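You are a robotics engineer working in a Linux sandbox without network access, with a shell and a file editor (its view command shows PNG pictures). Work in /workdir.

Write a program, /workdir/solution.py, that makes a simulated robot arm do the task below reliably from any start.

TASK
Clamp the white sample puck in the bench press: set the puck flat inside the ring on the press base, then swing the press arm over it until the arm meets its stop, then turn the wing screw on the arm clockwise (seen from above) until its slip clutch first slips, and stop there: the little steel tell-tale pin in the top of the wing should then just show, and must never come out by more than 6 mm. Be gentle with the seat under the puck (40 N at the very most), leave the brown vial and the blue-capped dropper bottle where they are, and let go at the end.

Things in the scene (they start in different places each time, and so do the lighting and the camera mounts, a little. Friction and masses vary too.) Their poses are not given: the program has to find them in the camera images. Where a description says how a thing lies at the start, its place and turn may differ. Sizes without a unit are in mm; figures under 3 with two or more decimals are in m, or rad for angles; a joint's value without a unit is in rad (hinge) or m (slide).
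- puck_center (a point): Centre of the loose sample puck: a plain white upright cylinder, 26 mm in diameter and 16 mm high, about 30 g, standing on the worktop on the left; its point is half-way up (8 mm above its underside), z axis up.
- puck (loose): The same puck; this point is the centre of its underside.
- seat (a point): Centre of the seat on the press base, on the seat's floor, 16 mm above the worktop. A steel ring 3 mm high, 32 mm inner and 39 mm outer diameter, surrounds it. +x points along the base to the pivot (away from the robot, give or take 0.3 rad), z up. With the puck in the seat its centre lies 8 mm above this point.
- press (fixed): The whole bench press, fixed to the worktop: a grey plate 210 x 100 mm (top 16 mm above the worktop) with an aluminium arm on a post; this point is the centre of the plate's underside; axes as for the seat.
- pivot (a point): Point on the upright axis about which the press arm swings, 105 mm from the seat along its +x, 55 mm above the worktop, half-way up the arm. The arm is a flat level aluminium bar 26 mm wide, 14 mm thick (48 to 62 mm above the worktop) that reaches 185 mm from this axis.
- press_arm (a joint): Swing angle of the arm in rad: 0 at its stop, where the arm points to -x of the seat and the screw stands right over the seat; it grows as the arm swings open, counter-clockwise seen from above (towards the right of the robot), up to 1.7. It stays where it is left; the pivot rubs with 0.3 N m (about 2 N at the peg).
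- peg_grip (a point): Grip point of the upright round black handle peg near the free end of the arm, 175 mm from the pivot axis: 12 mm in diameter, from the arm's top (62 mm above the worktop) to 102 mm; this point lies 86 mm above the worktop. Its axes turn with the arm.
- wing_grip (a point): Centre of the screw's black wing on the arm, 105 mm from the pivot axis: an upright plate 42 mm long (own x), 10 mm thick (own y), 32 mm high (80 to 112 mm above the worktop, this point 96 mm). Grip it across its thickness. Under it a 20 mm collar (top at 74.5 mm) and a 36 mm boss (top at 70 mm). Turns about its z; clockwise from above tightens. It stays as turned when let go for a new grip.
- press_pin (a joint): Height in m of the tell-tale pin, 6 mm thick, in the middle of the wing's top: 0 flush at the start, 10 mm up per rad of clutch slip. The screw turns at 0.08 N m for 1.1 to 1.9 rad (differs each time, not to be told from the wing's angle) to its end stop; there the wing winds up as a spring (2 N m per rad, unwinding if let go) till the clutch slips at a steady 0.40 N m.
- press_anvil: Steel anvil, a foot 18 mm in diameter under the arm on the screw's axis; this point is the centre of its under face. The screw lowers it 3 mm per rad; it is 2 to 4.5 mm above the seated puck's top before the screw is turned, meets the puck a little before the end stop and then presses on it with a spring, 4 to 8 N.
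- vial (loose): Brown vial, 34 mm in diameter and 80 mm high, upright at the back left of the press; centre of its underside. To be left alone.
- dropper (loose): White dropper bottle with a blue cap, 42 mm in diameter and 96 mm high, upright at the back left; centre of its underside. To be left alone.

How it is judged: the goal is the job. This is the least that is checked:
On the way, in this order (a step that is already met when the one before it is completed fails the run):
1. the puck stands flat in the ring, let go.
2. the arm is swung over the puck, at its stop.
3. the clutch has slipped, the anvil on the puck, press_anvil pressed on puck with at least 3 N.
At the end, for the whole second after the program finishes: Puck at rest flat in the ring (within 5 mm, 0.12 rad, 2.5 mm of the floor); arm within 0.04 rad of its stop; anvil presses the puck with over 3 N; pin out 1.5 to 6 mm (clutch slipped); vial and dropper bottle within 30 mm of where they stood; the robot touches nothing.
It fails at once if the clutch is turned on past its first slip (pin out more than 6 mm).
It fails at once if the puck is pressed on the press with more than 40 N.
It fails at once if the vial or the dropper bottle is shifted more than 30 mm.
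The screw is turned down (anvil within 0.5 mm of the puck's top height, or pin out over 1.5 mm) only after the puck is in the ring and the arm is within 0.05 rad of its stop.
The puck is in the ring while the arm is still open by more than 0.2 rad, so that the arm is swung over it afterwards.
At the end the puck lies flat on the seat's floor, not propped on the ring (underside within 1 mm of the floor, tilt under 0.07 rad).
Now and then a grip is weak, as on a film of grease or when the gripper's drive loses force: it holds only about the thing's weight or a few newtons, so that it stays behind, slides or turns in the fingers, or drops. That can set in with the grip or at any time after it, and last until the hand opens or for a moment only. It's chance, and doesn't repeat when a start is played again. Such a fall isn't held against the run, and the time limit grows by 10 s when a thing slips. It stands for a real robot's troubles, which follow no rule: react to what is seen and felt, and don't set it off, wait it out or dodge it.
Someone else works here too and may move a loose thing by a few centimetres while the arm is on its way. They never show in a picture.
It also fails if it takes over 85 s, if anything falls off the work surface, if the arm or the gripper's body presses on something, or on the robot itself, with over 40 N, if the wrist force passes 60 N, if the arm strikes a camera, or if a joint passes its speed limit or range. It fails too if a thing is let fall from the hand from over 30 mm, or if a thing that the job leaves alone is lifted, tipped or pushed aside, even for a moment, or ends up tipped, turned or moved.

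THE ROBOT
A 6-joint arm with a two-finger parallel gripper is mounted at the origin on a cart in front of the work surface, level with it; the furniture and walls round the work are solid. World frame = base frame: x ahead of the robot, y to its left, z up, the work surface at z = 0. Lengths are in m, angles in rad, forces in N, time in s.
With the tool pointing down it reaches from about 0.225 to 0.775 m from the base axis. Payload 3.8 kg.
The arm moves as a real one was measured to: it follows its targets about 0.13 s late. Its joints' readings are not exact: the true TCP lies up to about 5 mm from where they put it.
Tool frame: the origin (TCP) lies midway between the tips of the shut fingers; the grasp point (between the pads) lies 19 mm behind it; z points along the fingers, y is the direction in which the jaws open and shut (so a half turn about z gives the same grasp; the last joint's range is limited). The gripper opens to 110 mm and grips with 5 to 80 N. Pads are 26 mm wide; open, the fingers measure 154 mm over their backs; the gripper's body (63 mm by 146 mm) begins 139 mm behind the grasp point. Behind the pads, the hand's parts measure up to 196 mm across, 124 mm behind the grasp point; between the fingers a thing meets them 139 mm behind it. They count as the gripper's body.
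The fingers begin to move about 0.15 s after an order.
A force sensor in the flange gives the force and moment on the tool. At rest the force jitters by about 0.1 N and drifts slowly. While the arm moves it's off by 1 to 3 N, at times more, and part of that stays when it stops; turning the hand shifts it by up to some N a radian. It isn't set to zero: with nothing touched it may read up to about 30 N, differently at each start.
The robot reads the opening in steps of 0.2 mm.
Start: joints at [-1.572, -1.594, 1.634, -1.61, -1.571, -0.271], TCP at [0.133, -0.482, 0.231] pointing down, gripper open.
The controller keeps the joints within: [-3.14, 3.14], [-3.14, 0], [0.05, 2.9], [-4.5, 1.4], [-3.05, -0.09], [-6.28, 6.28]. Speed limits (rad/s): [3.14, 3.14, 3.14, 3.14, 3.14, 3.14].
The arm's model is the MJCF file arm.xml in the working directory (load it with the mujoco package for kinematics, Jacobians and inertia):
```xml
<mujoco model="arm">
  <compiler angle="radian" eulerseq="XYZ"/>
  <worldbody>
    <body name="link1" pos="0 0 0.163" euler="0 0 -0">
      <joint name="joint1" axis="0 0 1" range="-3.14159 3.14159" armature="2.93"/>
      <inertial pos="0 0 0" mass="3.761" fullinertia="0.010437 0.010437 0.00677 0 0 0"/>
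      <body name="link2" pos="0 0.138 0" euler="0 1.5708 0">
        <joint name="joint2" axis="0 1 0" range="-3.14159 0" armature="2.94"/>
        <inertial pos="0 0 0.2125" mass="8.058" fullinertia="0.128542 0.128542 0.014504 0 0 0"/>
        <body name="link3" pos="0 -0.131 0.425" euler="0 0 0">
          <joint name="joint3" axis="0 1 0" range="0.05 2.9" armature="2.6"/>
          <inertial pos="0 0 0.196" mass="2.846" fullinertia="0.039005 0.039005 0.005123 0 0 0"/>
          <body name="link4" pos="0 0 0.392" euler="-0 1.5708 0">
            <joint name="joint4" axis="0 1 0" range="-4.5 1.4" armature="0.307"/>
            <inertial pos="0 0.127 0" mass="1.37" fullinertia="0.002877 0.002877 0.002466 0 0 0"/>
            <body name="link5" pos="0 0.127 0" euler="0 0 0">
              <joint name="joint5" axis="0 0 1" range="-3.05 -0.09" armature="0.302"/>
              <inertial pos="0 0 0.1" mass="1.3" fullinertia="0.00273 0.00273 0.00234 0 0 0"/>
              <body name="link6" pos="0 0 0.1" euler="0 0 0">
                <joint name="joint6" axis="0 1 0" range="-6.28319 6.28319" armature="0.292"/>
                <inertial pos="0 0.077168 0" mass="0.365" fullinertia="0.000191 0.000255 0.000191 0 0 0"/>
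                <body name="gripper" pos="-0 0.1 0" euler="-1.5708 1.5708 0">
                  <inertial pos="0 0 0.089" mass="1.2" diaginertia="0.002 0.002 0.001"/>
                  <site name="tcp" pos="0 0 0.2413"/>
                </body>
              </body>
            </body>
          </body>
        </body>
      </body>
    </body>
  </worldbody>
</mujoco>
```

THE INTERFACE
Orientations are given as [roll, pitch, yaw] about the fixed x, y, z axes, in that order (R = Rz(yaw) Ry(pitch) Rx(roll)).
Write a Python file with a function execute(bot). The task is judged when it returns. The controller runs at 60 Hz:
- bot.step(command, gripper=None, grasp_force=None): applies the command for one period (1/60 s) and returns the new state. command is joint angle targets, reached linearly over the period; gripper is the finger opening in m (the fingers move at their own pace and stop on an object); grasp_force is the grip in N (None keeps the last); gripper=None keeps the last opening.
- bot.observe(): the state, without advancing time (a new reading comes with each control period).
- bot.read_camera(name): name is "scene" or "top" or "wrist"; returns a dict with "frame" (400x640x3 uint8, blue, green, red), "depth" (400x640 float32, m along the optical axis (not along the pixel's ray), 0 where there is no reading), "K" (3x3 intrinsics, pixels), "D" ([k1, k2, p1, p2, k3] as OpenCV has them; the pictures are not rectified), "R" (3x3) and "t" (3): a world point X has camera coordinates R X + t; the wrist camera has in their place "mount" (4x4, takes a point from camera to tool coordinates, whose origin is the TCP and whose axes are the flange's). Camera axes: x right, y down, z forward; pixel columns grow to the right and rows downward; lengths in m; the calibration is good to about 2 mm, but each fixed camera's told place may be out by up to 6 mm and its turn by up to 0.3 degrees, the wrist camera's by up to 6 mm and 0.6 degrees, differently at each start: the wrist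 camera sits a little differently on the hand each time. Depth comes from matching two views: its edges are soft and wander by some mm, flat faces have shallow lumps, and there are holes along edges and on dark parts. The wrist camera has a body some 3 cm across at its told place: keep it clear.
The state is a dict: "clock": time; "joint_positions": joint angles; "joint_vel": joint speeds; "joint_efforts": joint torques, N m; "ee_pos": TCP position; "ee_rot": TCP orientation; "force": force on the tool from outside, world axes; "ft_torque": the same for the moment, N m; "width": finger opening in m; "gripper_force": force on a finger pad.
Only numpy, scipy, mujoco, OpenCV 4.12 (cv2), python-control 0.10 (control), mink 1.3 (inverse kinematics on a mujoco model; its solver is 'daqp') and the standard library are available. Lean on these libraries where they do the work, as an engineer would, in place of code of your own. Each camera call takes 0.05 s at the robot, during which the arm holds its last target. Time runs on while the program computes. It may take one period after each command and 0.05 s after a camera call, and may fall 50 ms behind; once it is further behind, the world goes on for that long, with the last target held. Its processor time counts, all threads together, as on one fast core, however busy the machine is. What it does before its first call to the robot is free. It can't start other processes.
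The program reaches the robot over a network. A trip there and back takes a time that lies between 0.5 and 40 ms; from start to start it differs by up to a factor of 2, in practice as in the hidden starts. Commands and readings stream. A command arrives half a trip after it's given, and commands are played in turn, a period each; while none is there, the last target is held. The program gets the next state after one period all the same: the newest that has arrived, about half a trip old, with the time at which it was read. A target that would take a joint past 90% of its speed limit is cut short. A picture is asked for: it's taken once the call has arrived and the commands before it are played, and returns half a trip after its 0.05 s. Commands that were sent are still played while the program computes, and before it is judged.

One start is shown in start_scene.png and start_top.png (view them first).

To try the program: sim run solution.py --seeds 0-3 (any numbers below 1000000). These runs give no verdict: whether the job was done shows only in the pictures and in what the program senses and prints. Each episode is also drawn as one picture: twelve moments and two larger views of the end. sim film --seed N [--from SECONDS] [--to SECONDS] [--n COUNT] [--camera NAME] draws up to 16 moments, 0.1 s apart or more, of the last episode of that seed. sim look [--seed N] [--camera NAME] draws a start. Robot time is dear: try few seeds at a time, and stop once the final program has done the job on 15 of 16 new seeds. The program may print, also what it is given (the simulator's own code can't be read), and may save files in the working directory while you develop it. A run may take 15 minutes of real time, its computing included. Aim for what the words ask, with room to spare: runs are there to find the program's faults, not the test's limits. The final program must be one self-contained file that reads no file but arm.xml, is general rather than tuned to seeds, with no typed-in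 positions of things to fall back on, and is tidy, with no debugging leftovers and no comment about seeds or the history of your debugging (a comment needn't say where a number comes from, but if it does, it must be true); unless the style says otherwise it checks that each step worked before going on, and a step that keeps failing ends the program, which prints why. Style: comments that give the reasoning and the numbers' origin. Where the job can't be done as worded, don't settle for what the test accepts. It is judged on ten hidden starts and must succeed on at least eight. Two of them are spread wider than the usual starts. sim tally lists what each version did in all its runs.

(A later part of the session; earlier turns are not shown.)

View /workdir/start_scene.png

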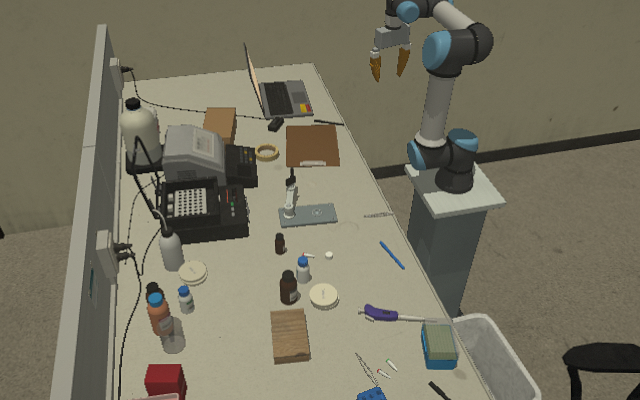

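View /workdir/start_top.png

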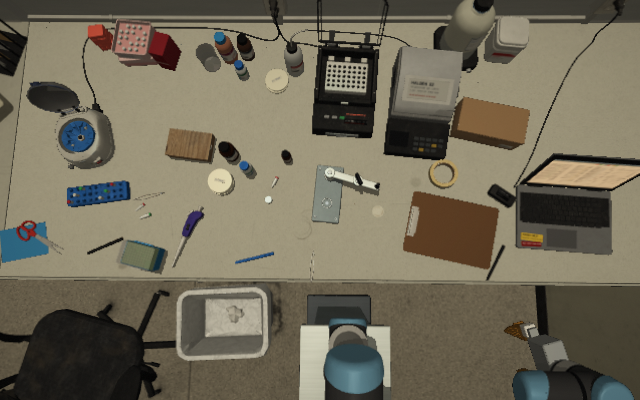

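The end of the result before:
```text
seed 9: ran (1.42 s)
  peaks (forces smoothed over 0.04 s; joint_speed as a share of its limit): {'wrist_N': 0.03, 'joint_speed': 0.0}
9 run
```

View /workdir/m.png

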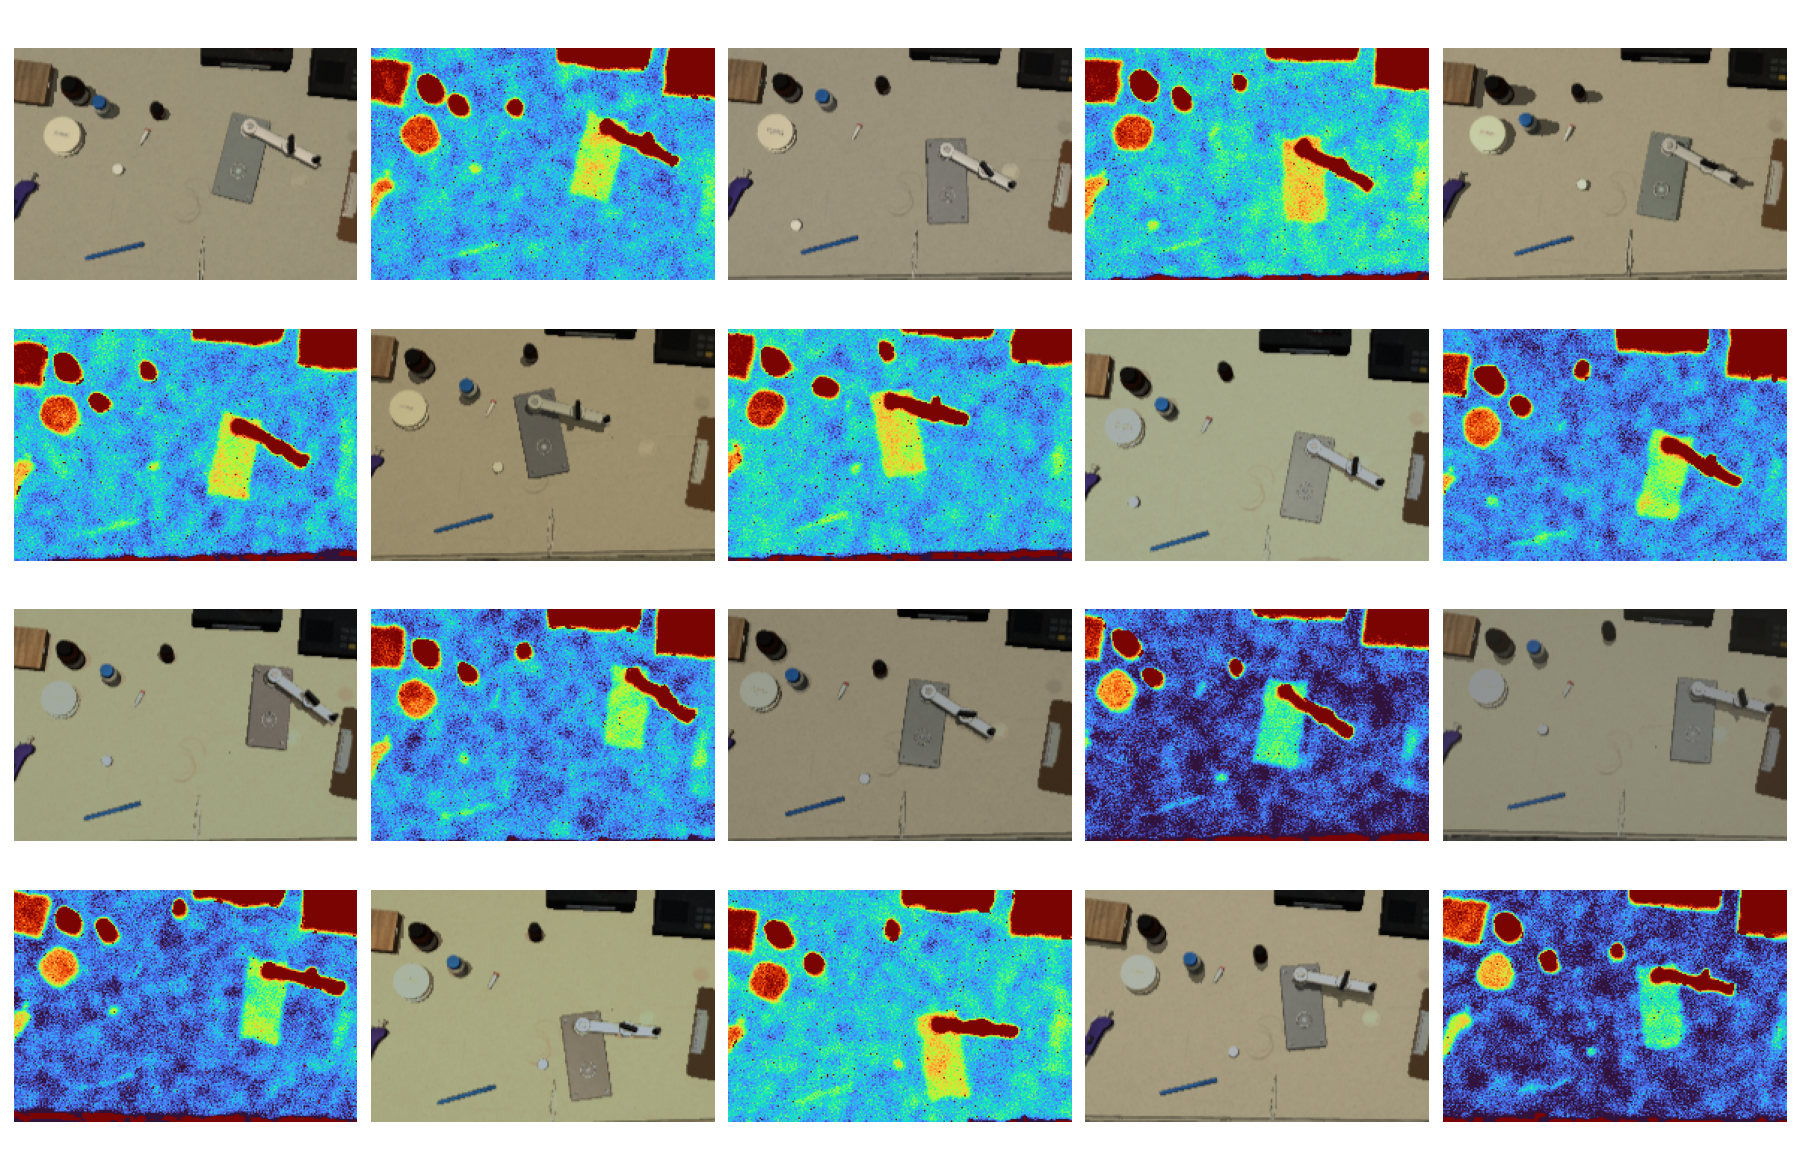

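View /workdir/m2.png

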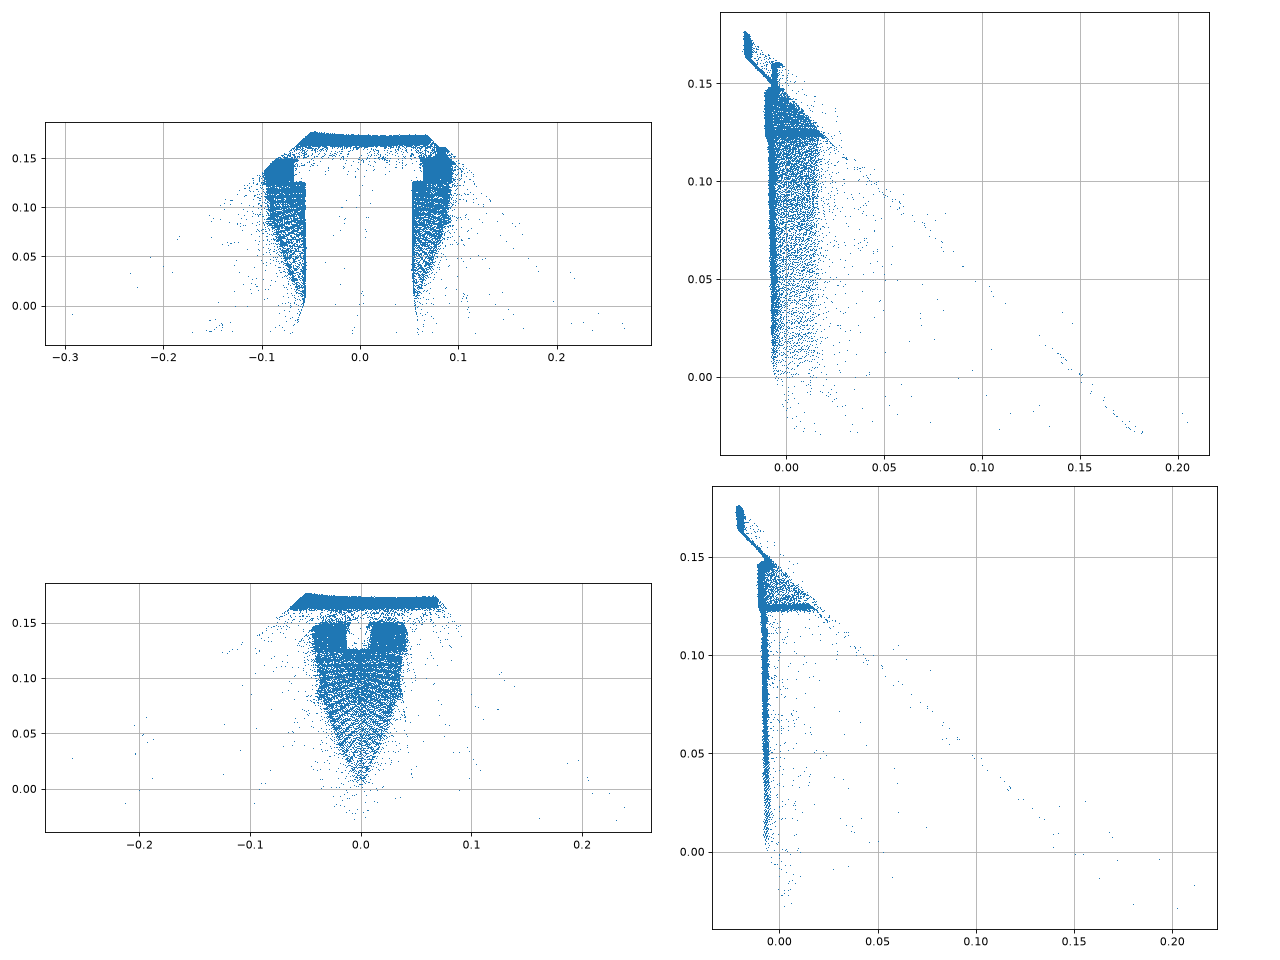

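```bash
cd /workdir; cat > solution.py <<'E'
"""Clamp the sample puck in the bench press.

The top camera finds the press roughly; everything that needs millimetres is measured with the
wrist camera's depth (the hand's own hard shadow makes colour unreliable) or felt with the force
sensor. The tool points down throughout, so a pose is a position and a yaw. Units: m, rad, N, s.
"""
from collections import deque
from dataclasses import dataclass

import cv2
import mink
import mujoco
import numpy as np
from scipy.spatial.transform import Rotation

DT = 1 / 60
LAG = 0.15                  # the arm's 0.13 s plus the network

# Sizes from the task description; heights are above the worktop.
PUCK_RADIUS, PUCK_HEIGHT = 0.013, 0.016
PLATE_LENGTH, PLATE_WIDTH, PLATE_TOP = 0.210, 0.100, 0.016
RING_RADIUS = 0.01775       # midway between its inner and outer edge
SEAT_TO_PIVOT, PIVOT_TO_PEG = 0.105, 0.175
BAR_TOP, WING_TOP, WING_THICKNESS = 0.062, 0.112, 0.010
CLUTCH_TORQUE, WING_SPRING = 0.40, 2.0
PAD_HALF_WIDTH = 0.013

# Heights of the fingertips.
TRAVEL_Z = 0.14             # clears the wing, the press's highest part, by 28 mm
PUCK_GRIP_Z = 0.0055        # over the puck's underside, so that the tips stay above the 3 mm ring
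PEG_GRIP_Z = 0.074          # 12 mm over the bar, 28 mm of peg between the pads
WING_GRIP_Z = 0.084         # 9 mm over the collar, 28 mm of wing between the pads

WIDE = 0.110                # fully open, the fingers hide least of the wrist camera's view
SLIP_GOAL = 0.32            # pin out 3.2 mm: it just shows, well inside 1.5 to 6 mm
TRIES = 4


class Failure(Exception):
    """A step can't be completed; the message says why."""


def heading(angle):
    return np.array([np.cos(angle), np.sin(angle)])


def turned(xy, angle):
    """Plane vector(s) turned counter-clockwise."""
    c, s = np.cos(angle), np.sin(angle)
    return xy @ np.array([[c, s], [-s, c]])


def wrap(angle, period=2 * np.pi):
    return (angle + period / 2) % period - period / 2


def pointing_down(yaw):
    return Rotation.from_euler("xyz", [np.pi, 0, yaw]).as_matrix()


def distance(points, xy):
    return np.hypot(points[:, 0] - xy[0], points[:, 1] - xy[1])


# ---------------------------------------------------------------- motion and touch

class Robot:
    """Streams tool poses and keeps track of the force sensor's offset."""

    def __init__(self, bot):
        self.bot = bot
        self.config = mink.Configuration(mujoco.MjModel.from_xml_path("arm.xml"))
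        self.task = mink.FrameTask("tcp", "site", position_cost=1.0, orientation_cost=1.0)
        self.state = bot.observe()
        self.config.update(self.state["joint_positions"])
        self.floor = 0.0    # the z that the joint readings give with the tips on the worktop
        self.pos, self.yaw = self.state["ee_pos"].copy(), self.state["ee_rot"][2]
        self.opening, self.grip_force = WIDE, 20.0
        self.readings = deque(maxlen=12)
        self.offset_fit, self.zero = np.zeros((3, 4)), np.zeros(4)

    def step(self, pos, yaw):
        """One period towards a pose whose z is the tips' height over the worktop."""
        self.pos, self.yaw = np.array(pos, float), yaw
        self.task.set_target(mink.SE3.from_rotation_and_translation(
            mink.SO3.from_matrix(pointing_down(yaw)), self.pos + [0, 0, self.floor]))
        for _ in range(2):  # targets are one period apart, so two Newton steps are ample
            self.config.integrate_inplace(
                mink.solve_ik(self.config, [self.task], 1.0, "daqp", damping=1e-6), 1.0)
        self.state = self.bot.step(self.config.q, gripper=self.opening, grasp_force=self.grip_force)
        angle = self.state["ee_rot"][2]
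        self.readings.append([1, *heading(angle), *self.state["force"], self.state["ft_torque"][2]])

    def set_floor(self, floor):
        """Correct the worktop's height without moving the hand."""
        self.pos[2] += self.floor - floor
        self.floor = floor

    @property
    def actual_pos(self):
        return self.state["ee_pos"] - [0, 0, self.floor]

    @property
    def actual_yaw(self):
        return self.yaw + wrap(self.state["ee_rot"][2] - self.yaw)

    @property
    def width(self):
        return self.state["width"]

    def wait(self, seconds):
        for _ in range(round(seconds / DT)):
            self.step(self.pos, self.yaw)

    def move(self, xy=None, z=None, yaw=None, speed=0.3, until=None):
        """Minimum-jerk straight move, `speed` on average. False if `until()` cut it short."""
        start, start_yaw = self.pos, self.yaw
        goal = np.r_[start[:2] if xy is None else xy, start[2] if z is None else z]
        turn = 0.0 if yaw is None else yaw - start_yaw
        length = np.linalg.norm(goal - start)
        # The peak rate is 1.875 times the mean: 1.1 rad/s keeps joint 6 near 2/3 of its limit.
        # The square root bounds the acceleration of short moves at 1.5 m/s^2.
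        seconds = max(length / speed, abs(turn) / 1.1, 2 * np.sqrt(length), 0.1)
        for u in np.linspace(0, 1, round(seconds / DT) + 1)[1:]:
            share = u ** 3 * (10 - 15 * u + 6 * u * u)
            self.step(start + share * (goal - start), start_yaw + share * turn)
            if until and until():
                return False
        return True

    def travel(self, xy, yaw):
        """Rise clear of everything, then cross to a place."""
        if self.pos[2] < TRAVEL_Z - 0.01:
            self.move(z=TRAVEL_Z)
        self.move(xy, TRAVEL_Z, yaw)

    def fingers(self, opening, force=None):
        """Order an opening and wait until the fingers stand still."""
        self.opening, self.grip_force = opening, force or self.grip_force
        self.wait(0.3)      # they only start after 0.15 s
        for _ in range(15):
            before = self.width
            self.wait(0.1)
            if abs(self.width - before) < 0.0003:
                return

    def fit_sensor_offset(self, readings):
        """Part of the offset turns with the hand: fit a + b cos(yaw) + c sin(yaw) in free air."""
        readings = np.array(readings)
        self.offset_fit = np.linalg.lstsq(readings[:, :3], readings[:, 3:], rcond=None)[0]

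    def load(self, samples=4):
        """Mean force (x, y, z) and moment about z since the last tare."""
        recent = np.mean(list(self.readings)[-samples:], axis=0)
        return recent[3:] - recent[:3] @ self.offset_fit - self.zero

    def tare(self):
        self.wait(LAG + 0.2)
        self.zero = self.zero + self.load(12)

    def lower(self, z, speed=0.08):
        """Go down through what should be free air; back off and return False on a bump."""
        if self.move(z=z, speed=speed, until=lambda: self.load(3)[2] > 7.0):
            return True
        self.step(self.actual_pos, self.yaw)
        self.move(z=self.pos[2] + 0.01)
        return False

    def touch_down(self, lowest):
        """Creep down to a 3 N contact and return its height, or None if there is none.

        At 6 mm/s the lag carries the hand only 1 mm further.
        """
        self.tare()
        while self.pos[2] > lowest:
            self.step(self.pos - [0, 0, 0.006 * DT], self.yaw)
            if self.load()[2] > 3.0:
                height = self.actual_pos[2]
                self.step([*self.pos[:2], height + 0.0002], self.yaw)
                return height
        return None

    def give_way(self):
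        """The next xy offset that lets the hand yield to a sideways load.

        Loads under 2 N are within the sensor's error; the gain is low because of the arm's lag.
        """
        force = self.load()[:2]
        size = np.linalg.norm(force)
        return force / max(size, 1e-9) * np.clip(size - 2.0, 0, 15) * 3e-4 * DT


# ---------------------------------------------------------------- cameras

def camera_points(shot):
    """The depth picture as points in camera axes, and which pixels have a reading."""
    depth = shot["depth"]
    rows, cols = np.indices(depth.shape, dtype=np.float32)
    rays = cv2.undistortPoints(np.dstack([cols, rows]).reshape(-1, 1, 2), shot["K"], shot["D"])
    return np.dstack([rays.reshape(*depth.shape, 2) * depth[..., None], depth]), depth > 0


def worktop_plane(points, xy):
    """Slopes in x and y, and height at xy, of the worktop: the commonest level near z = 0."""
    near = points[::7]
    near = near[(np.abs(near[:, 2]) < 0.025) & (distance(near, xy) < 0.3)]
    if len(near) < 300:
        raise Failure("the worktop is not in view")
    terms = np.c_[near[:, :2] - xy, np.ones(len(near))]
    counts, edges = np.histogram(near[:, 2], bins=25, range=(-0.025, 0.025))
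    plane = np.array([0, 0, edges[counts.argmax()] + 0.001])
    for band in (0.005, 0.004, 0.003, 0.002, 0.0015):
        flat = np.abs(terms @ plane - near[:, 2]) < band
        plane = np.linalg.lstsq(terms[flat], near[flat, 2], rcond=None)[0]
    return plane


def levelling(slopes):
    """The small rotation that makes a plane with these slopes level."""
    return Rotation.from_rotvec([-slopes[1], slopes[0], 0]).as_matrix()


@dataclass
class Shot:
    points: np.ndarray      # camera axes, without the hand's own parts
    pos: np.ndarray         # the tool's pose by the joint readings
    rot: np.ndarray


class WristCamera:
    """Delivers point clouds whose z is the height above the worktop."""

    def __init__(self, robot):
        self.robot = robot
        self.mount = robot.bot.read_camera("wrist")["mount"].copy()
        self.floor = 0.0    # like Robot.floor, as seen in the last cloud

    def shoot(self):
        robot = self.robot
        robot.wait(LAG + 0.1)
        points, valid = camera_points(robot.bot.read_camera("wrist"))
        # Nothing else is above the tips when we look. Depth smears across the fingers'
        # outline, so 4 pixels round them go as well.
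        hand = valid & (points @ self.mount[2, :3] + self.mount[2, 3] < 0.005)
        valid &= cv2.dilate(hand.astype(np.uint8), np.ones((9, 9), np.uint8)) == 0
        state = robot.bot.observe()
        return Shot(points[valid], state["ee_pos"], Rotation.from_euler("xyz", state["ee_rot"]).as_matrix())

    def in_world(self, shot):
        return (shot.points @ self.mount[:3, :3].T + self.mount[:3, 3]) @ shot.rot.T + shot.pos

    def cloud(self, shot=None):
        """With the mount calibrated, what slope is left is the tool's own lean about its tip."""
        shot = shot or self.shoot()
        points = self.in_world(shot)
        plane = worktop_plane(points, shot.pos[:2])
        self.floor = plane[2]
        return (points - shot.pos) @ levelling(plane).T + shot.pos - [0, 0, self.floor]

    def hand_place(self, xy, yaw):
        """Where the hand must be for the camera to look straight down on xy."""
        return xy - (pointing_down(yaw) @ self.mount[:3, 3])[:2]

    def look_at(self, xy, yaw):
        """From straight above, the soft depth edges are symmetric and don't shift a centre."""
        self.robot.opening = WIDE
        self.robot.travel(self.hand_place(xy, yaw), yaw)
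        return self.cloud()

    def calibrate(self, first, second, locate):
        """Correct the mount from two shots half a turn apart.

        The mount's error turns with the hand while the scene doesn't, so it is half the
        difference between the shots: in the worktop's slope for the camera's tilt, and in the
        place of a landmark, which `locate` finds in a cloud, for its sideways shift.
        """
        slopes = [worktop_plane(self.in_world(s), s.pos[:2])[:2] for s in (first, second)]
        tilt = levelling((slopes[0] - slopes[1]) / 2)
        self.mount[:3, :3] = first.rot.T @ tilt @ first.rot @ self.mount[:3, :3]
        places = [locate(self.cloud(s)) for s in (first, second)]
        shift = (places[0] - places[1]) / 2
        if np.linalg.norm(shift) > 0.012:
            raise Failure("two views of the seat disagree by more than the mount can be out")
        self.mount[:3, 3] -= first.rot.T @ np.r_[shift, 0]


class HeightMap:
    """Mean height on a square grid (rows along x, columns along y); NaN where unseen."""

    def __init__(self, points, centre, reach, cell):
        size = round(2 * reach / cell) + 1
        self.corner, self.cell = np.asarray(centre) - reach, cell
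        index = np.round((points[:, :2] - self.corner) / cell).astype(int)
        inside = ((index >= 0) & (index < size)).all(axis=1)
        flat = index[inside] @ [size, 1]
        # A slight blur bridges cells that fall between pixels.
        total, count = (
            cv2.GaussianBlur(np.bincount(flat, w, size * size).reshape(size, size).astype(np.float32), (3, 3), 0.6)
            for w in (points[inside, 2], None))
        self.z = np.where(count > 0.05, total / np.maximum(count, 0.05), np.nan).astype(np.float32)

    def place(self, index):
        return self.corner + self.cell * np.asarray(index)

    def stencil(self, reach):
        """Offsets (x, y) of the cells of a square filter."""
        half = int(reach / self.cell)
        return np.stack(np.mgrid[-half:half + 1, -half:half + 1], axis=-1) * self.cell


def correlate(image, kernel):
    return cv2.filter2D(image.astype(np.float32), -1, kernel.astype(np.float32), borderType=cv2.BORDER_CONSTANT)


# ---------------------------------------------------------------- finding things

@dataclass
class Press:
    centre: np.ndarray      # of the plate
    yaw: float
    seat: np.ndarray = None

    @property
    def pivot(self):
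        return self.seat + SEAT_TO_PIVOT * heading(self.yaw)

    def on_arm(self, radius, swing):
        return self.pivot - radius * heading(self.yaw + swing)

    def outside_plate(self, points):
        """How far points lie outside the plate's outline; negative inside."""
        local = np.abs(turned(points[..., :2] - self.centre, -self.yaw))
        return np.maximum(local[..., 0] - PLATE_LENGTH / 2, local[..., 1] - PLATE_WIDTH / 2)


def find_plate(points, centre, reach, cell, yaws):
    """Match a plate-sized patch at plate height, with a 20 mm rim of bare worktop round it."""
    grid = HeightMap(points, centre, reach, cell)
    # +1 at plate height, -1 on the worktop; the arm and other tall things say nothing.
    evidence = np.where(grid.z < 0.028, np.clip(2 * grid.z / PLATE_TOP - 1, -1, 1), 0)
    offsets = grid.stencil(0.145)
    matches = []
    for yaw in yaws:
        outside = Press(np.zeros(2), yaw).outside_plate(offsets)
        kernel = np.clip(-2 * outside / cell, -1, 1) * np.clip((0.02 - outside) / cell, 0, 1)
        score = correlate(evidence, kernel) / np.abs(kernel).sum()
        matches.append((score.max(), yaw, np.unravel_index(score.argmax(), score.shape)))
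    score, yaw, index = max(matches)
    if score < 0.4:
        raise Failure(f"no press plate in view (best match {score:.2f})")
    return Press(grid.place(index), yaw)


def find_press_roughly(bot):
    shot = bot.read_camera("top")
    points, valid = camera_points(shot)
    points = (points[valid] - shot["t"]) @ shot["R"]
    ahead = np.array([0.55, 0.0])       # the search covers all the arm can reach in front of it
    plane = worktop_plane(points, ahead)
    points[:, 2] -= (points[:, :2] - ahead) @ plane[:2] + plane[2]
    return find_plate(points, ahead, 0.5, 0.005, np.arange(-0.7, 0.71, 0.05))


def find_seat(points, press):
    """Centre of the ring: a ridge of the right radius that stands over both its flanks."""
    on_plate = points[(press.outside_plate(points) < -0.006) & (np.abs(points[:, 2] - PLATE_TOP) < 0.006)]
    if len(on_plate) < 500:
        raise Failure("the press plate is hidden")
    grid = HeightMap(on_plate, press.centre, 0.11, 0.001)
    relief = np.nan_to_num(grid.z - np.nanmedian(grid.z))
    off_ridge = np.linalg.norm(grid.stencil(0.028), axis=-1) - RING_RADIUS
    ridge, flanks = (np.exp(-0.5 * (off_ridge / sigma) ** 2) for sigma in (0.0015, 0.004))
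    score = correlate(relief, ridge / ridge.sum() - flanks / flanks.sum())
    if score.max() < 0.0003:
        raise Failure("no ring on the press plate")
    weight = np.maximum(score - 0.7 * score.max(), 0)
    return grid.place(np.average(np.argwhere(weight > 0), axis=0, weights=weight[weight > 0]))


@dataclass
class Puck:
    xy: np.ndarray
    base: float             # height of its underside
    tilt: float


def find_puck(points, press, near, reach):
    """The disc of the puck's size and height nearest to a place, or None."""
    raised = points.copy()
    raised[:, 2] -= PLATE_TOP * (press.outside_plate(points) < 0)
    grid = HeightMap(raised, near, reach, 0.001)
    # Cut at 2/3 of its height; opening removes the plate's soft edge, pens and the like.
    mask = cv2.morphologyEx((grid.z > 0.0105).astype(np.uint8), cv2.MORPH_OPEN,
                            cv2.getStructuringElement(cv2.MORPH_ELLIPSE, (9, 9)))
    found = []
    for outline in cv2.findContours(mask, cv2.RETR_EXTERNAL, cv2.CHAIN_APPROX_NONE)[0]:
        (col, row), radius = cv2.minEnclosingCircle(outline)
        if not 9 < radius < 17 or cv2.contourArea(outline) < 0.65 * np.pi * radius ** 2:
            continue
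        xy = grid.place([row, col])
        top = points[distance(points, xy) < 0.008]
        if len(top) < 30:
            continue
        plane = np.linalg.lstsq(np.c_[top[:, :2] - xy, np.ones(len(top))], top[:, 2], rcond=None)[0]
        base = plane[2] - PUCK_HEIGHT
        support = PLATE_TOP * (press.outside_plate(xy) < 0)
        if abs(base - support) < 0.005:
            found.append(Puck(xy, base, np.hypot(*plane[:2])))
    return min(found, key=lambda puck: np.linalg.norm(puck.xy - near), default=None)


def find_swing(points, press):
    """The arm's angle, from the direction of the bar's top as seen from the pivot."""
    radius = distance(points, press.pivot)
    bar = points[(np.abs(points[:, 2] - BAR_TOP) < 0.004) & (radius > 0.03) & (radius < 0.165)]
    local = turned(press.pivot - bar[:, :2], -press.yaw)
    angles = np.arctan2(local[:, 1], local[:, 0])
    counts, edges = np.histogram(angles, bins=21, range=(-0.2, 1.9))
    swing = edges[counts.argmax()] + 0.05
    for _ in range(3):
        along, across = turned(local, -swing).T
        own = (along > 0) & (np.abs(across) < 0.025)
        if own.sum() < 200:
            raise Failure("the press arm is not in view")
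        swing += across[own] @ along[own] / (along[own] @ along[own])
    return swing


def find_wing(points, axis):
    """Centre of the wing's top and the direction of its length."""
    top = points[(distance(points, axis) < 0.035) & (points[:, 2] > WING_TOP - 0.017)]
    if len(top) < 60:
        raise Failure("the wing is not in view")
    centre, size, degrees = cv2.minAreaRect((top[:, :2] * 1000).astype(np.float32))
    if not 30 < max(size) < 55 or min(size) > 20:
        raise Failure("what stands on the screw's axis doesn't look like the wing")
    return np.array(centre) / 1000, np.radians(degrees) + (np.pi / 2 if size[1] > size[0] else 0)


def clear_height(points, xy, yaw, opening, margin):
    """The lowest height at which the fingers stay `margin` away from the points, sideways.

    A finger is a wedge: seen in the wrist camera's depth it thickens by about 0.5 mm per mm
    from its tip, up to 43 mm.
    """
    along, across = np.abs(turned(points[:, :2] - xy, -yaw)).T
    behind_pad = np.maximum(across - opening / 2 - margin, 0)
    under = (along < PAD_HALF_WIDTH + margin) & (behind_pad < 0.043)
    heights = np.sort(points[under, 2] - behind_pad[under] / 0.5)
    return max(heights[-5], 0.0) if len(heights) >= 5 else 0.0    # ignores stray pixels


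def clear_yaw(points, xy, z, opening, preferred):
    """The yaw nearest to the preferred one at which the fingers fit, with the most room to spare."""
    turns = sorted(np.arange(-6, 7) * np.pi / 12, key=abs)
    for margin in (0.025, 0.012, 0.004):
        for turn in turns:
            if clear_height(points, xy, preferred + turn, opening, margin) < z:
                return preferred + turn
    raise Failure("there is no room for the fingers round the puck")


# ---------------------------------------------------------------- the job

class Job:
    SIDE_YAW = np.pi / 2    # camera on the hand's right: the hand stays left of what it looks at

    def __init__(self, bot):
        self.robot = Robot(bot)
        self.camera = WristCamera(self.robot)
        self.press = find_press_roughly(bot)
        self.height_calibrated = False
        self.slip = 0.0     # how far the clutch has slipped

    def run(self):
        self.survey_press()
        view = self.seat_puck()
        view = self.close_arm(view)
        self.tighten(view)

    def survey_press(self):
        """Measure the press, and calibrate camera and force sensor on the same half turn."""
        robot, camera, rough = self.robot, self.camera, self.press
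        yaw = self.SIDE_YAW + np.pi
        place = camera.hand_place(rough.centre, yaw)
        # Cross the bench at the start's height and come down only near the press.
        robot.move(place, TRAVEL_Z + 0.06, yaw, speed=0.25)
        robot.move(z=TRAVEL_Z)
        first = camera.shoot()
        readings = []
        robot.move(camera.hand_place(rough.centre, self.SIDE_YAW), yaw=self.SIDE_YAW,
                   until=lambda: readings.append(robot.readings[-1]))
        second = camera.shoot()
        robot.fit_sensor_offset(readings)
        camera.calibrate(first, second, lambda points: find_seat(points, rough))

        clouds = [camera.cloud(first), camera.cloud(second)]
        robot.set_floor(camera.floor)
        self.press = find_plate(np.vstack(clouds), rough.centre, 0.15, 0.0015,
                                rough.yaw + np.arange(-0.1, 0.101, 0.005))
        self.press.seat = find_seat(clouds[1], self.press)
        self.press_points = clouds[1][::2]
        swing = find_swing(clouds[1], self.press)
        print(f"seat at {self.press.seat.round(4)}, press turned {self.press.yaw:.3f}, arm open {swing:.2f}")
        if swing < 0.5:
            raise Failure("the press arm is in the way of the seat")

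    # -- the puck

    def seat_puck(self):
        """Pick and place until the puck is seen flat in the ring; returns that view."""
        seat = self.press.seat
        near = seat + [0, 0.17]     # it starts somewhere left of the press
        for _ in range(TRIES + 1):
            puck, view = self.search_puck(near)
            if self.is_seated(puck):
                return view
            others = np.vstack([view[::2], self.press_points])
            others = others[(others[:, 2] > 0.004) & (distance(others, puck.xy) > PUCK_RADIUS + 0.008)]
            if self.pick_puck(puck, others) and self.place_puck(others):
                near = seat
            else:
                near = self.robot.pos[:2]
        raise Failure("the puck could not be set flat in the ring")

    def is_seated(self, puck):
        """The ring leaves 3 mm of play; propped on it, the puck is further out and leans 0.11 rad."""
        off = np.linalg.norm(puck.xy - self.press.seat)
        print(f"puck {off * 1000:.1f} mm from the seat, underside {puck.base * 1000:.1f} mm up, tilt {puck.tilt:.3f}")
        return off < 0.004 and puck.tilt < 0.07 and puck.base < PLATE_TOP + 0.0015

    def search_puck(self, near):
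        # One view covers about 0.25 m in y and the whole reach in x.
        for shift in (0.0, 0.16, -0.16):
            place = near + [0, shift]
            view = self.camera.look_at(place, self.SIDE_YAW)
            puck = find_puck(view, self.press, place, 0.25)
            if puck and np.linalg.norm(puck.xy) < 0.77:
                return puck, view
        raise Failure("no upright puck to be seen within reach")

    def pick_puck(self, puck, others):
        robot, opening = self.robot, 0.050
        on_plate = self.press.outside_plate(puck.xy) < 0
        support = PLATE_TOP * on_plate
        yaw = clear_yaw(others, puck.xy, support + PUCK_GRIP_Z, opening, self.SIDE_YAW)
        robot.opening = opening
        robot.travel(puck.xy, yaw)
        robot.tare()
        # Someone may move the puck meanwhile, so look again on the way down, last from just
        # above it, and start afresh if it has gone far enough to make the chosen yaw doubtful.
        planned = puck.xy
        for height in (0.09, 0.04):
            if not robot.lower(support + height, speed=0.15):
                return False
            puck = find_puck(self.camera.cloud(), self.press, planned, 0.08)
            if puck is None or np.linalg.norm(puck.xy - planned) > 0.01:
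                print("the puck has been moved")
                return False
            robot.move(puck.xy)
        robot.set_floor(self.camera.floor)

        if not self.height_calibrated:
            # Turning the hand can't reveal how high the camera sits on it; a touch does.
            contact = robot.touch_down(support - 0.012) if robot.lower(support + 0.010) else None
            if contact is None or contact > support + 0.009:
                print("the fingers did not find the worktop beside the puck")
                return False
            error = contact - support
            self.camera.mount[2, 3] -= error
            robot.set_floor(robot.floor + error)
            self.height_calibrated = True
        if not robot.lower(support + PUCK_GRIP_Z):
            return False
        robot.fingers(0.0, 15.0)    # 50 times the puck's weight
        if not self.holds_puck():
            print("the fingers missed the puck")
            robot.fingers(opening)
            return False
        return True

    def holds_puck(self):
        return abs(self.robot.width - 2 * PUCK_RADIUS) < 0.004

    def place_puck(self, others):
        robot, seat = self.robot, self.press.seat
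        seated_z = PLATE_TOP + PUCK_GRIP_Z
        opening = 0.040
        yaw = clear_yaw(others, seat, seated_z, opening, robot.yaw)
        # Carry it low, so that it stays upright and close by should it drop.
        path = zip(np.linspace(robot.pos[:2], seat, 12), np.linspace(robot.yaw, yaw, 12))
        tallest = max(clear_height(others, xy, angle, 2 * PUCK_RADIUS, 0.012) for xy, angle in path)
        carry_z = max(tallest, PLATE_TOP + 0.003) + PUCK_GRIP_Z + 0.008

        def lost():
            return not self.holds_puck()

        carried = robot.move(z=carry_z, speed=0.08, until=lost) and robot.move(seat, yaw=yaw, speed=0.18, until=lost)
        if carried:
            robot.wait(LAG)
            robot.move(z=seated_z + 0.006)
            contact = robot.touch_down(seated_z - 0.002)
            print("contact", contact and contact - seated_z)
        else:
            print("the puck slipped out of the fingers")
        robot.fingers(opening)
        robot.move(z=robot.pos[2] + 0.025)
        return carried

    # -- the press arm

    def close_arm(self, view):
        """Swing the arm until it is felt and then seen at its stop; returns that view."""
        swing = find_swing(view, self.press)
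        for _ in range(TRIES):
            felt = self.swing_to_stop(swing)
            view = self.camera.look_at(self.press.seat, self.SIDE_YAW)
            swing = find_swing(view, self.press)
            print(f"stop felt: {felt}, arm seen at {swing:.3f} rad")
            if abs(swing) < (0.025 if felt else 0.012):
                return view
        raise Failure("the press arm does not reach its stop")

    def swing_to_stop(self, swing):
        """Lead the peg round the pivot, the jaws across the bar so that a pad pushes it."""
        robot, press, opening = self.robot, self.press, 0.045
        robot.opening = opening
        robot.travel(press.on_arm(PIVOT_TO_PEG, swing), press.yaw + swing)
        robot.tare()
        if not robot.lower(PEG_GRIP_Z):
            return False
        # A light grip lets the peg slide along the pads if the pivot is a little misplaced.
        robot.fingers(0.0, 12.0)

        def lead(angle):
            robot.step([*press.on_arm(PIVOT_TO_PEG, angle), PEG_GRIP_Z], press.yaw + angle)

        def resistance():
            return robot.load()[:2] @ -heading(robot.yaw + np.pi / 2)

        felt = False
        if 0.007 < robot.width < 0.017:
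            slow_from = min(swing, 0.04)
            steps = round((0.4 + (swing - slow_from) / 0.5) / DT)
            for u in np.linspace(0, 1, steps):
                lead(swing + (slow_from - swing) * u * u * (3 - 2 * u))
                if abs(resistance()) > 20:
                    break
            else:
                # The last 7 mm at 7 mm/s. The pivot rubs with 2 N, so 6 N is the stop.
                for angle in np.arange(slow_from, -0.04, -0.04 * DT):
                    lead(angle)
                    if resistance() > 6:
                        felt = True
                        break
            lead(robot.actual_yaw - press.yaw)
        robot.fingers(opening)
        robot.move(z=TRAVEL_Z)
        return felt

    # -- the screw

    def tighten(self, view):
        for _ in range(TRIES):
            centre, direction = find_wing(view, self.press.seat)
            print("wing", centre - self.press.seat, direction)
            done = self.turn_wing(centre, direction)
            view = self.camera.look_at(self.press.seat, self.SIDE_YAW)
            print("swing", find_swing(view, self.press))
            if done:
                return
        raise Failure("the clutch could not be brought to slip")

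    def turn_wing(self, centre, direction):
        robot, opening = self.robot, 0.040
        # Of the two equal grips take the one that leaves joint 6 room for 2.8 rad clockwise.
        yaw = 2.3 + wrap(direction - 2.3, np.pi)
        robot.opening = opening
        robot.travel(centre, yaw)
        if not robot.lower(WING_GRIP_Z):
            return False
        robot.tare()
        robot.opening, robot.grip_force = 0.0, 60.0
        for _ in range(round(1.0 / DT)):
            robot.step(robot.pos + [*robot.give_way(), 0], robot.yaw)
        gripped = robot.width
        done = False
        while yaw - robot.yaw < 2.9:
            before = robot.actual_yaw
            robot.step(robot.pos + [*robot.give_way(), 0], robot.yaw - 0.35 * DT)
            if robot.load()[3] > 0.34:
                self.slip += before - robot.actual_yaw
            if self.slip + 0.35 * LAG > SLIP_GOAL:
                done = True
                break
        robot.wait(0.4)
        robot.move(yaw=robot.yaw + 0.15)
        robot.fingers(opening)
        robot.move(z=TRAVEL_Z)
        return done


def execute(bot):
    cv2.setNumThreads(1)    # processor time counts for all threads together
    job = None
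    try:
        job = Job(bot)
        job.run()
        print("done: the puck is clamped")
    except Failure as failure:
        print(f"stopped: {failure}")
E
cat > harness.py <<'E'

import pickle as _pk, time as _tm, traceback as _tb
_execute = execute
class _Rec:
    def __init__(s,bot): s.b=bot; s.log=[]; s.shots=[]; s.prints=[]
    def observe(s): return s.b.observe()
    def step(s,q,gripper=None,grasp_force=None):
        st=s.b.step(q,gripper=gripper,grasp_force=grasp_force); r=_J[0].robot if _J else None
        s.log.append(dict(st,cmd=np.r_[r.pos,r.yaw],floor=r.floor,load=r.load(1) if r.readings else np.zeros(4),op=gripper)); return st
    def read_camera(s,n):
        c=s.b.read_camera(n); s.shots.append(dict(c,name=n,s=s.b.observe(),cal=_J[0].camera.mount.copy() if _J else None)); return c
_J=[]
_run=Job.run
def _run2(self):
    _J.append(self); _run(self)
Job.run=_run2
import builtins as _bi
def execute(bot):
    global print
    _J.clear(); r=_Rec(bot)
    print=lambda *a: _bi.print(f"[{bot.observe()['clock']:.1f}]",*a)
    try:
        _execute(r)
        if _J and EXTRA: EXTRA(_J[0])
    except Exception: _bi.print(_tb.format_exc())
    fn=f'd/r_{_tm.time_ns()//10**6%10**8}.pk'; _bi.print(fn)
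    p=_J[0].press if _J else None
    _pk.dump(dict(log=r.log,shots=r.shots,press=p and (p.centre,p.yaw,p.seat)),open(fn,'wb'))
def EXTRA(j):
    r=j.robot
    r.move(j.press.seat+[0,-0.04],0.135,np.pi/2); j.camera.shoot()
    r.move(j.press.seat+[-0.13,0.082],0.135,np.pi/2); r.move(z=.04); j.camera.shoot()
E
cat solution.py harness.py > dev.py; python -c "
import solution as S,pickle,glob,time
class B:
  def read_camera(s,n): return o[n]
for f in sorted(glob.glob('d/s_*')):
  o=pickle.load(open(f,'rb'));t=time.time();print(S.find_press_roughly(B()),time.time()-t)
import numpy as np
from types import SimpleNamespace as N
o=pickle.load(open('d/p1.pk','rb'));rough=S.find_press_roughly(B())
def shot(c):
  r=N(wait=lambda t:0,bot=N(read_camera=lambda n:c,observe=lambda:c['s']));cam=S.WristCamera(r);return cam,cam.shoot()
cam,a=shot(o['v'][0]);_,b=shot(o['v'][2]);_,c=shot(o['v'][1]);_,d=shot(o['v'][3])
t=time.time();cam.calibrate(a,b,lambda p:S.find_seat(p,rough));print(time.time()-t,cam.mount)
for s in (a,b,c,d):
  t=time.time();P=cam.cloud(s);p=S.find_plate(P,rough.centre,.15,.0015,rough.yaw+np.arange(-.1,.101,.005));p.seat=S.find_seat(P,p);print(p,cam.floor,S.find_swing(P,p),S.find_puck(P,p,np.array([.6,.2]),.25),time.time()-t)
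"
```

```text
Press(centre=array([0.62 , 0.025]), yaw=np.float64(-0.24999999999999956), seat=None) 1.0943326950073242
Press(centre=array([0.545, 0.035]), yaw=np.float64(6.661338147750939e-16), seat=None) 1.0019288063049316
Press(centre=array([0.555, 0.03 ]), yaw=np.float64(-0.1999999999999995), seat=None) 1.422457218170166
Press(centre=array([0.6 , 0.15]), yaw=np.float64(0.20000000000000084), seat=None) 1.2297990322113037
Press(centre=array([0.53, 0.02]), yaw=np.float64(-0.24999999999999956), seat=None) 0.7892196178436279
Press(centre=array([ 0.635, -0.065]), yaw=np.float64(-0.14999999999999947), seat=None) 0.6396386623382568
Press(centre=array([0.585, 0.065]), yaw=np.float64(-0.14999999999999947), seat=None) 2.076645612716675
Press(centre=array([ 0.595, -0.055]), yaw=np.float64(-0.09999999999999942), seat=None) 1.83211088180542
Press(centre=array([0.475, 0.035]), yaw=np.float64(0.10000000000000075), seat=None) 0.822052001953125
Press(centre=array([0.595, 0.05 ]), yaw=np.float64(0.10000000000000075), seat=None) 0.46838855743408203
1.6132047176361084 [[ 9.29899092e-04  9.68837913e-01  2.47693832e-01 -8.35253014e-02]
 [-9.99963575e-01  3.00241568e-03 -7.98965763e-03  2.74378528e-02]
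 [-8.48436307e-03 -2.47677380e-01  9.68805414e-01 -2.20847183e-01]
 [ 0.00000000e+00  0.00000000e+00  0.00000000e+00  1.00000000e+00]]
Press(centre=array([0.6185, 0.025 ]), yaw=np.float64(-0.22499999999999945), seat=array([0.58359939, 0.03212027])) 0.0037244809738912273 1.2944216532975006 Puck(xy=array([0.5845, 0.3305]), base=np.float64(-9.019488607602683e-05), tilt=np.float64(0.06359657290993359)) 0.9258155822753906
Press(centre=array([0.6125, 0.025 ]), yaw=np.float64(-0.22499999999999945), seat=array([0.58542896, 0.03184472])) 0.0037207317354482463 1.2538072965579476 Puck(xy=array([0.57860527, 0.32939474]), base=np.float64(-6.68190981027543e-05), tilt=np.float64(0.05921312925353973)) 1.0107855796813965
Press(centre=array([0.6155, 0.028 ]), yaw=np.float64(-0.23499999999999946), seat=array([0.58147454, 0.03637194])) 0.0037396396288409957 1.3336303148209383 None 0.8611557483673096
Press(centre=array([0.6185, 0.0235]), yaw=np.float64(-0.22999999999999945), seat=array([0.58482756, 0.03194819])) 0.0038155258031427313 1.2738904254988768 Puck(xy=array([0.5868949 , 0.32901593]), base=np.float64(0.00013581858071906594), tilt=np.float64(0.030278377391634588)) 1.168283224105835
```

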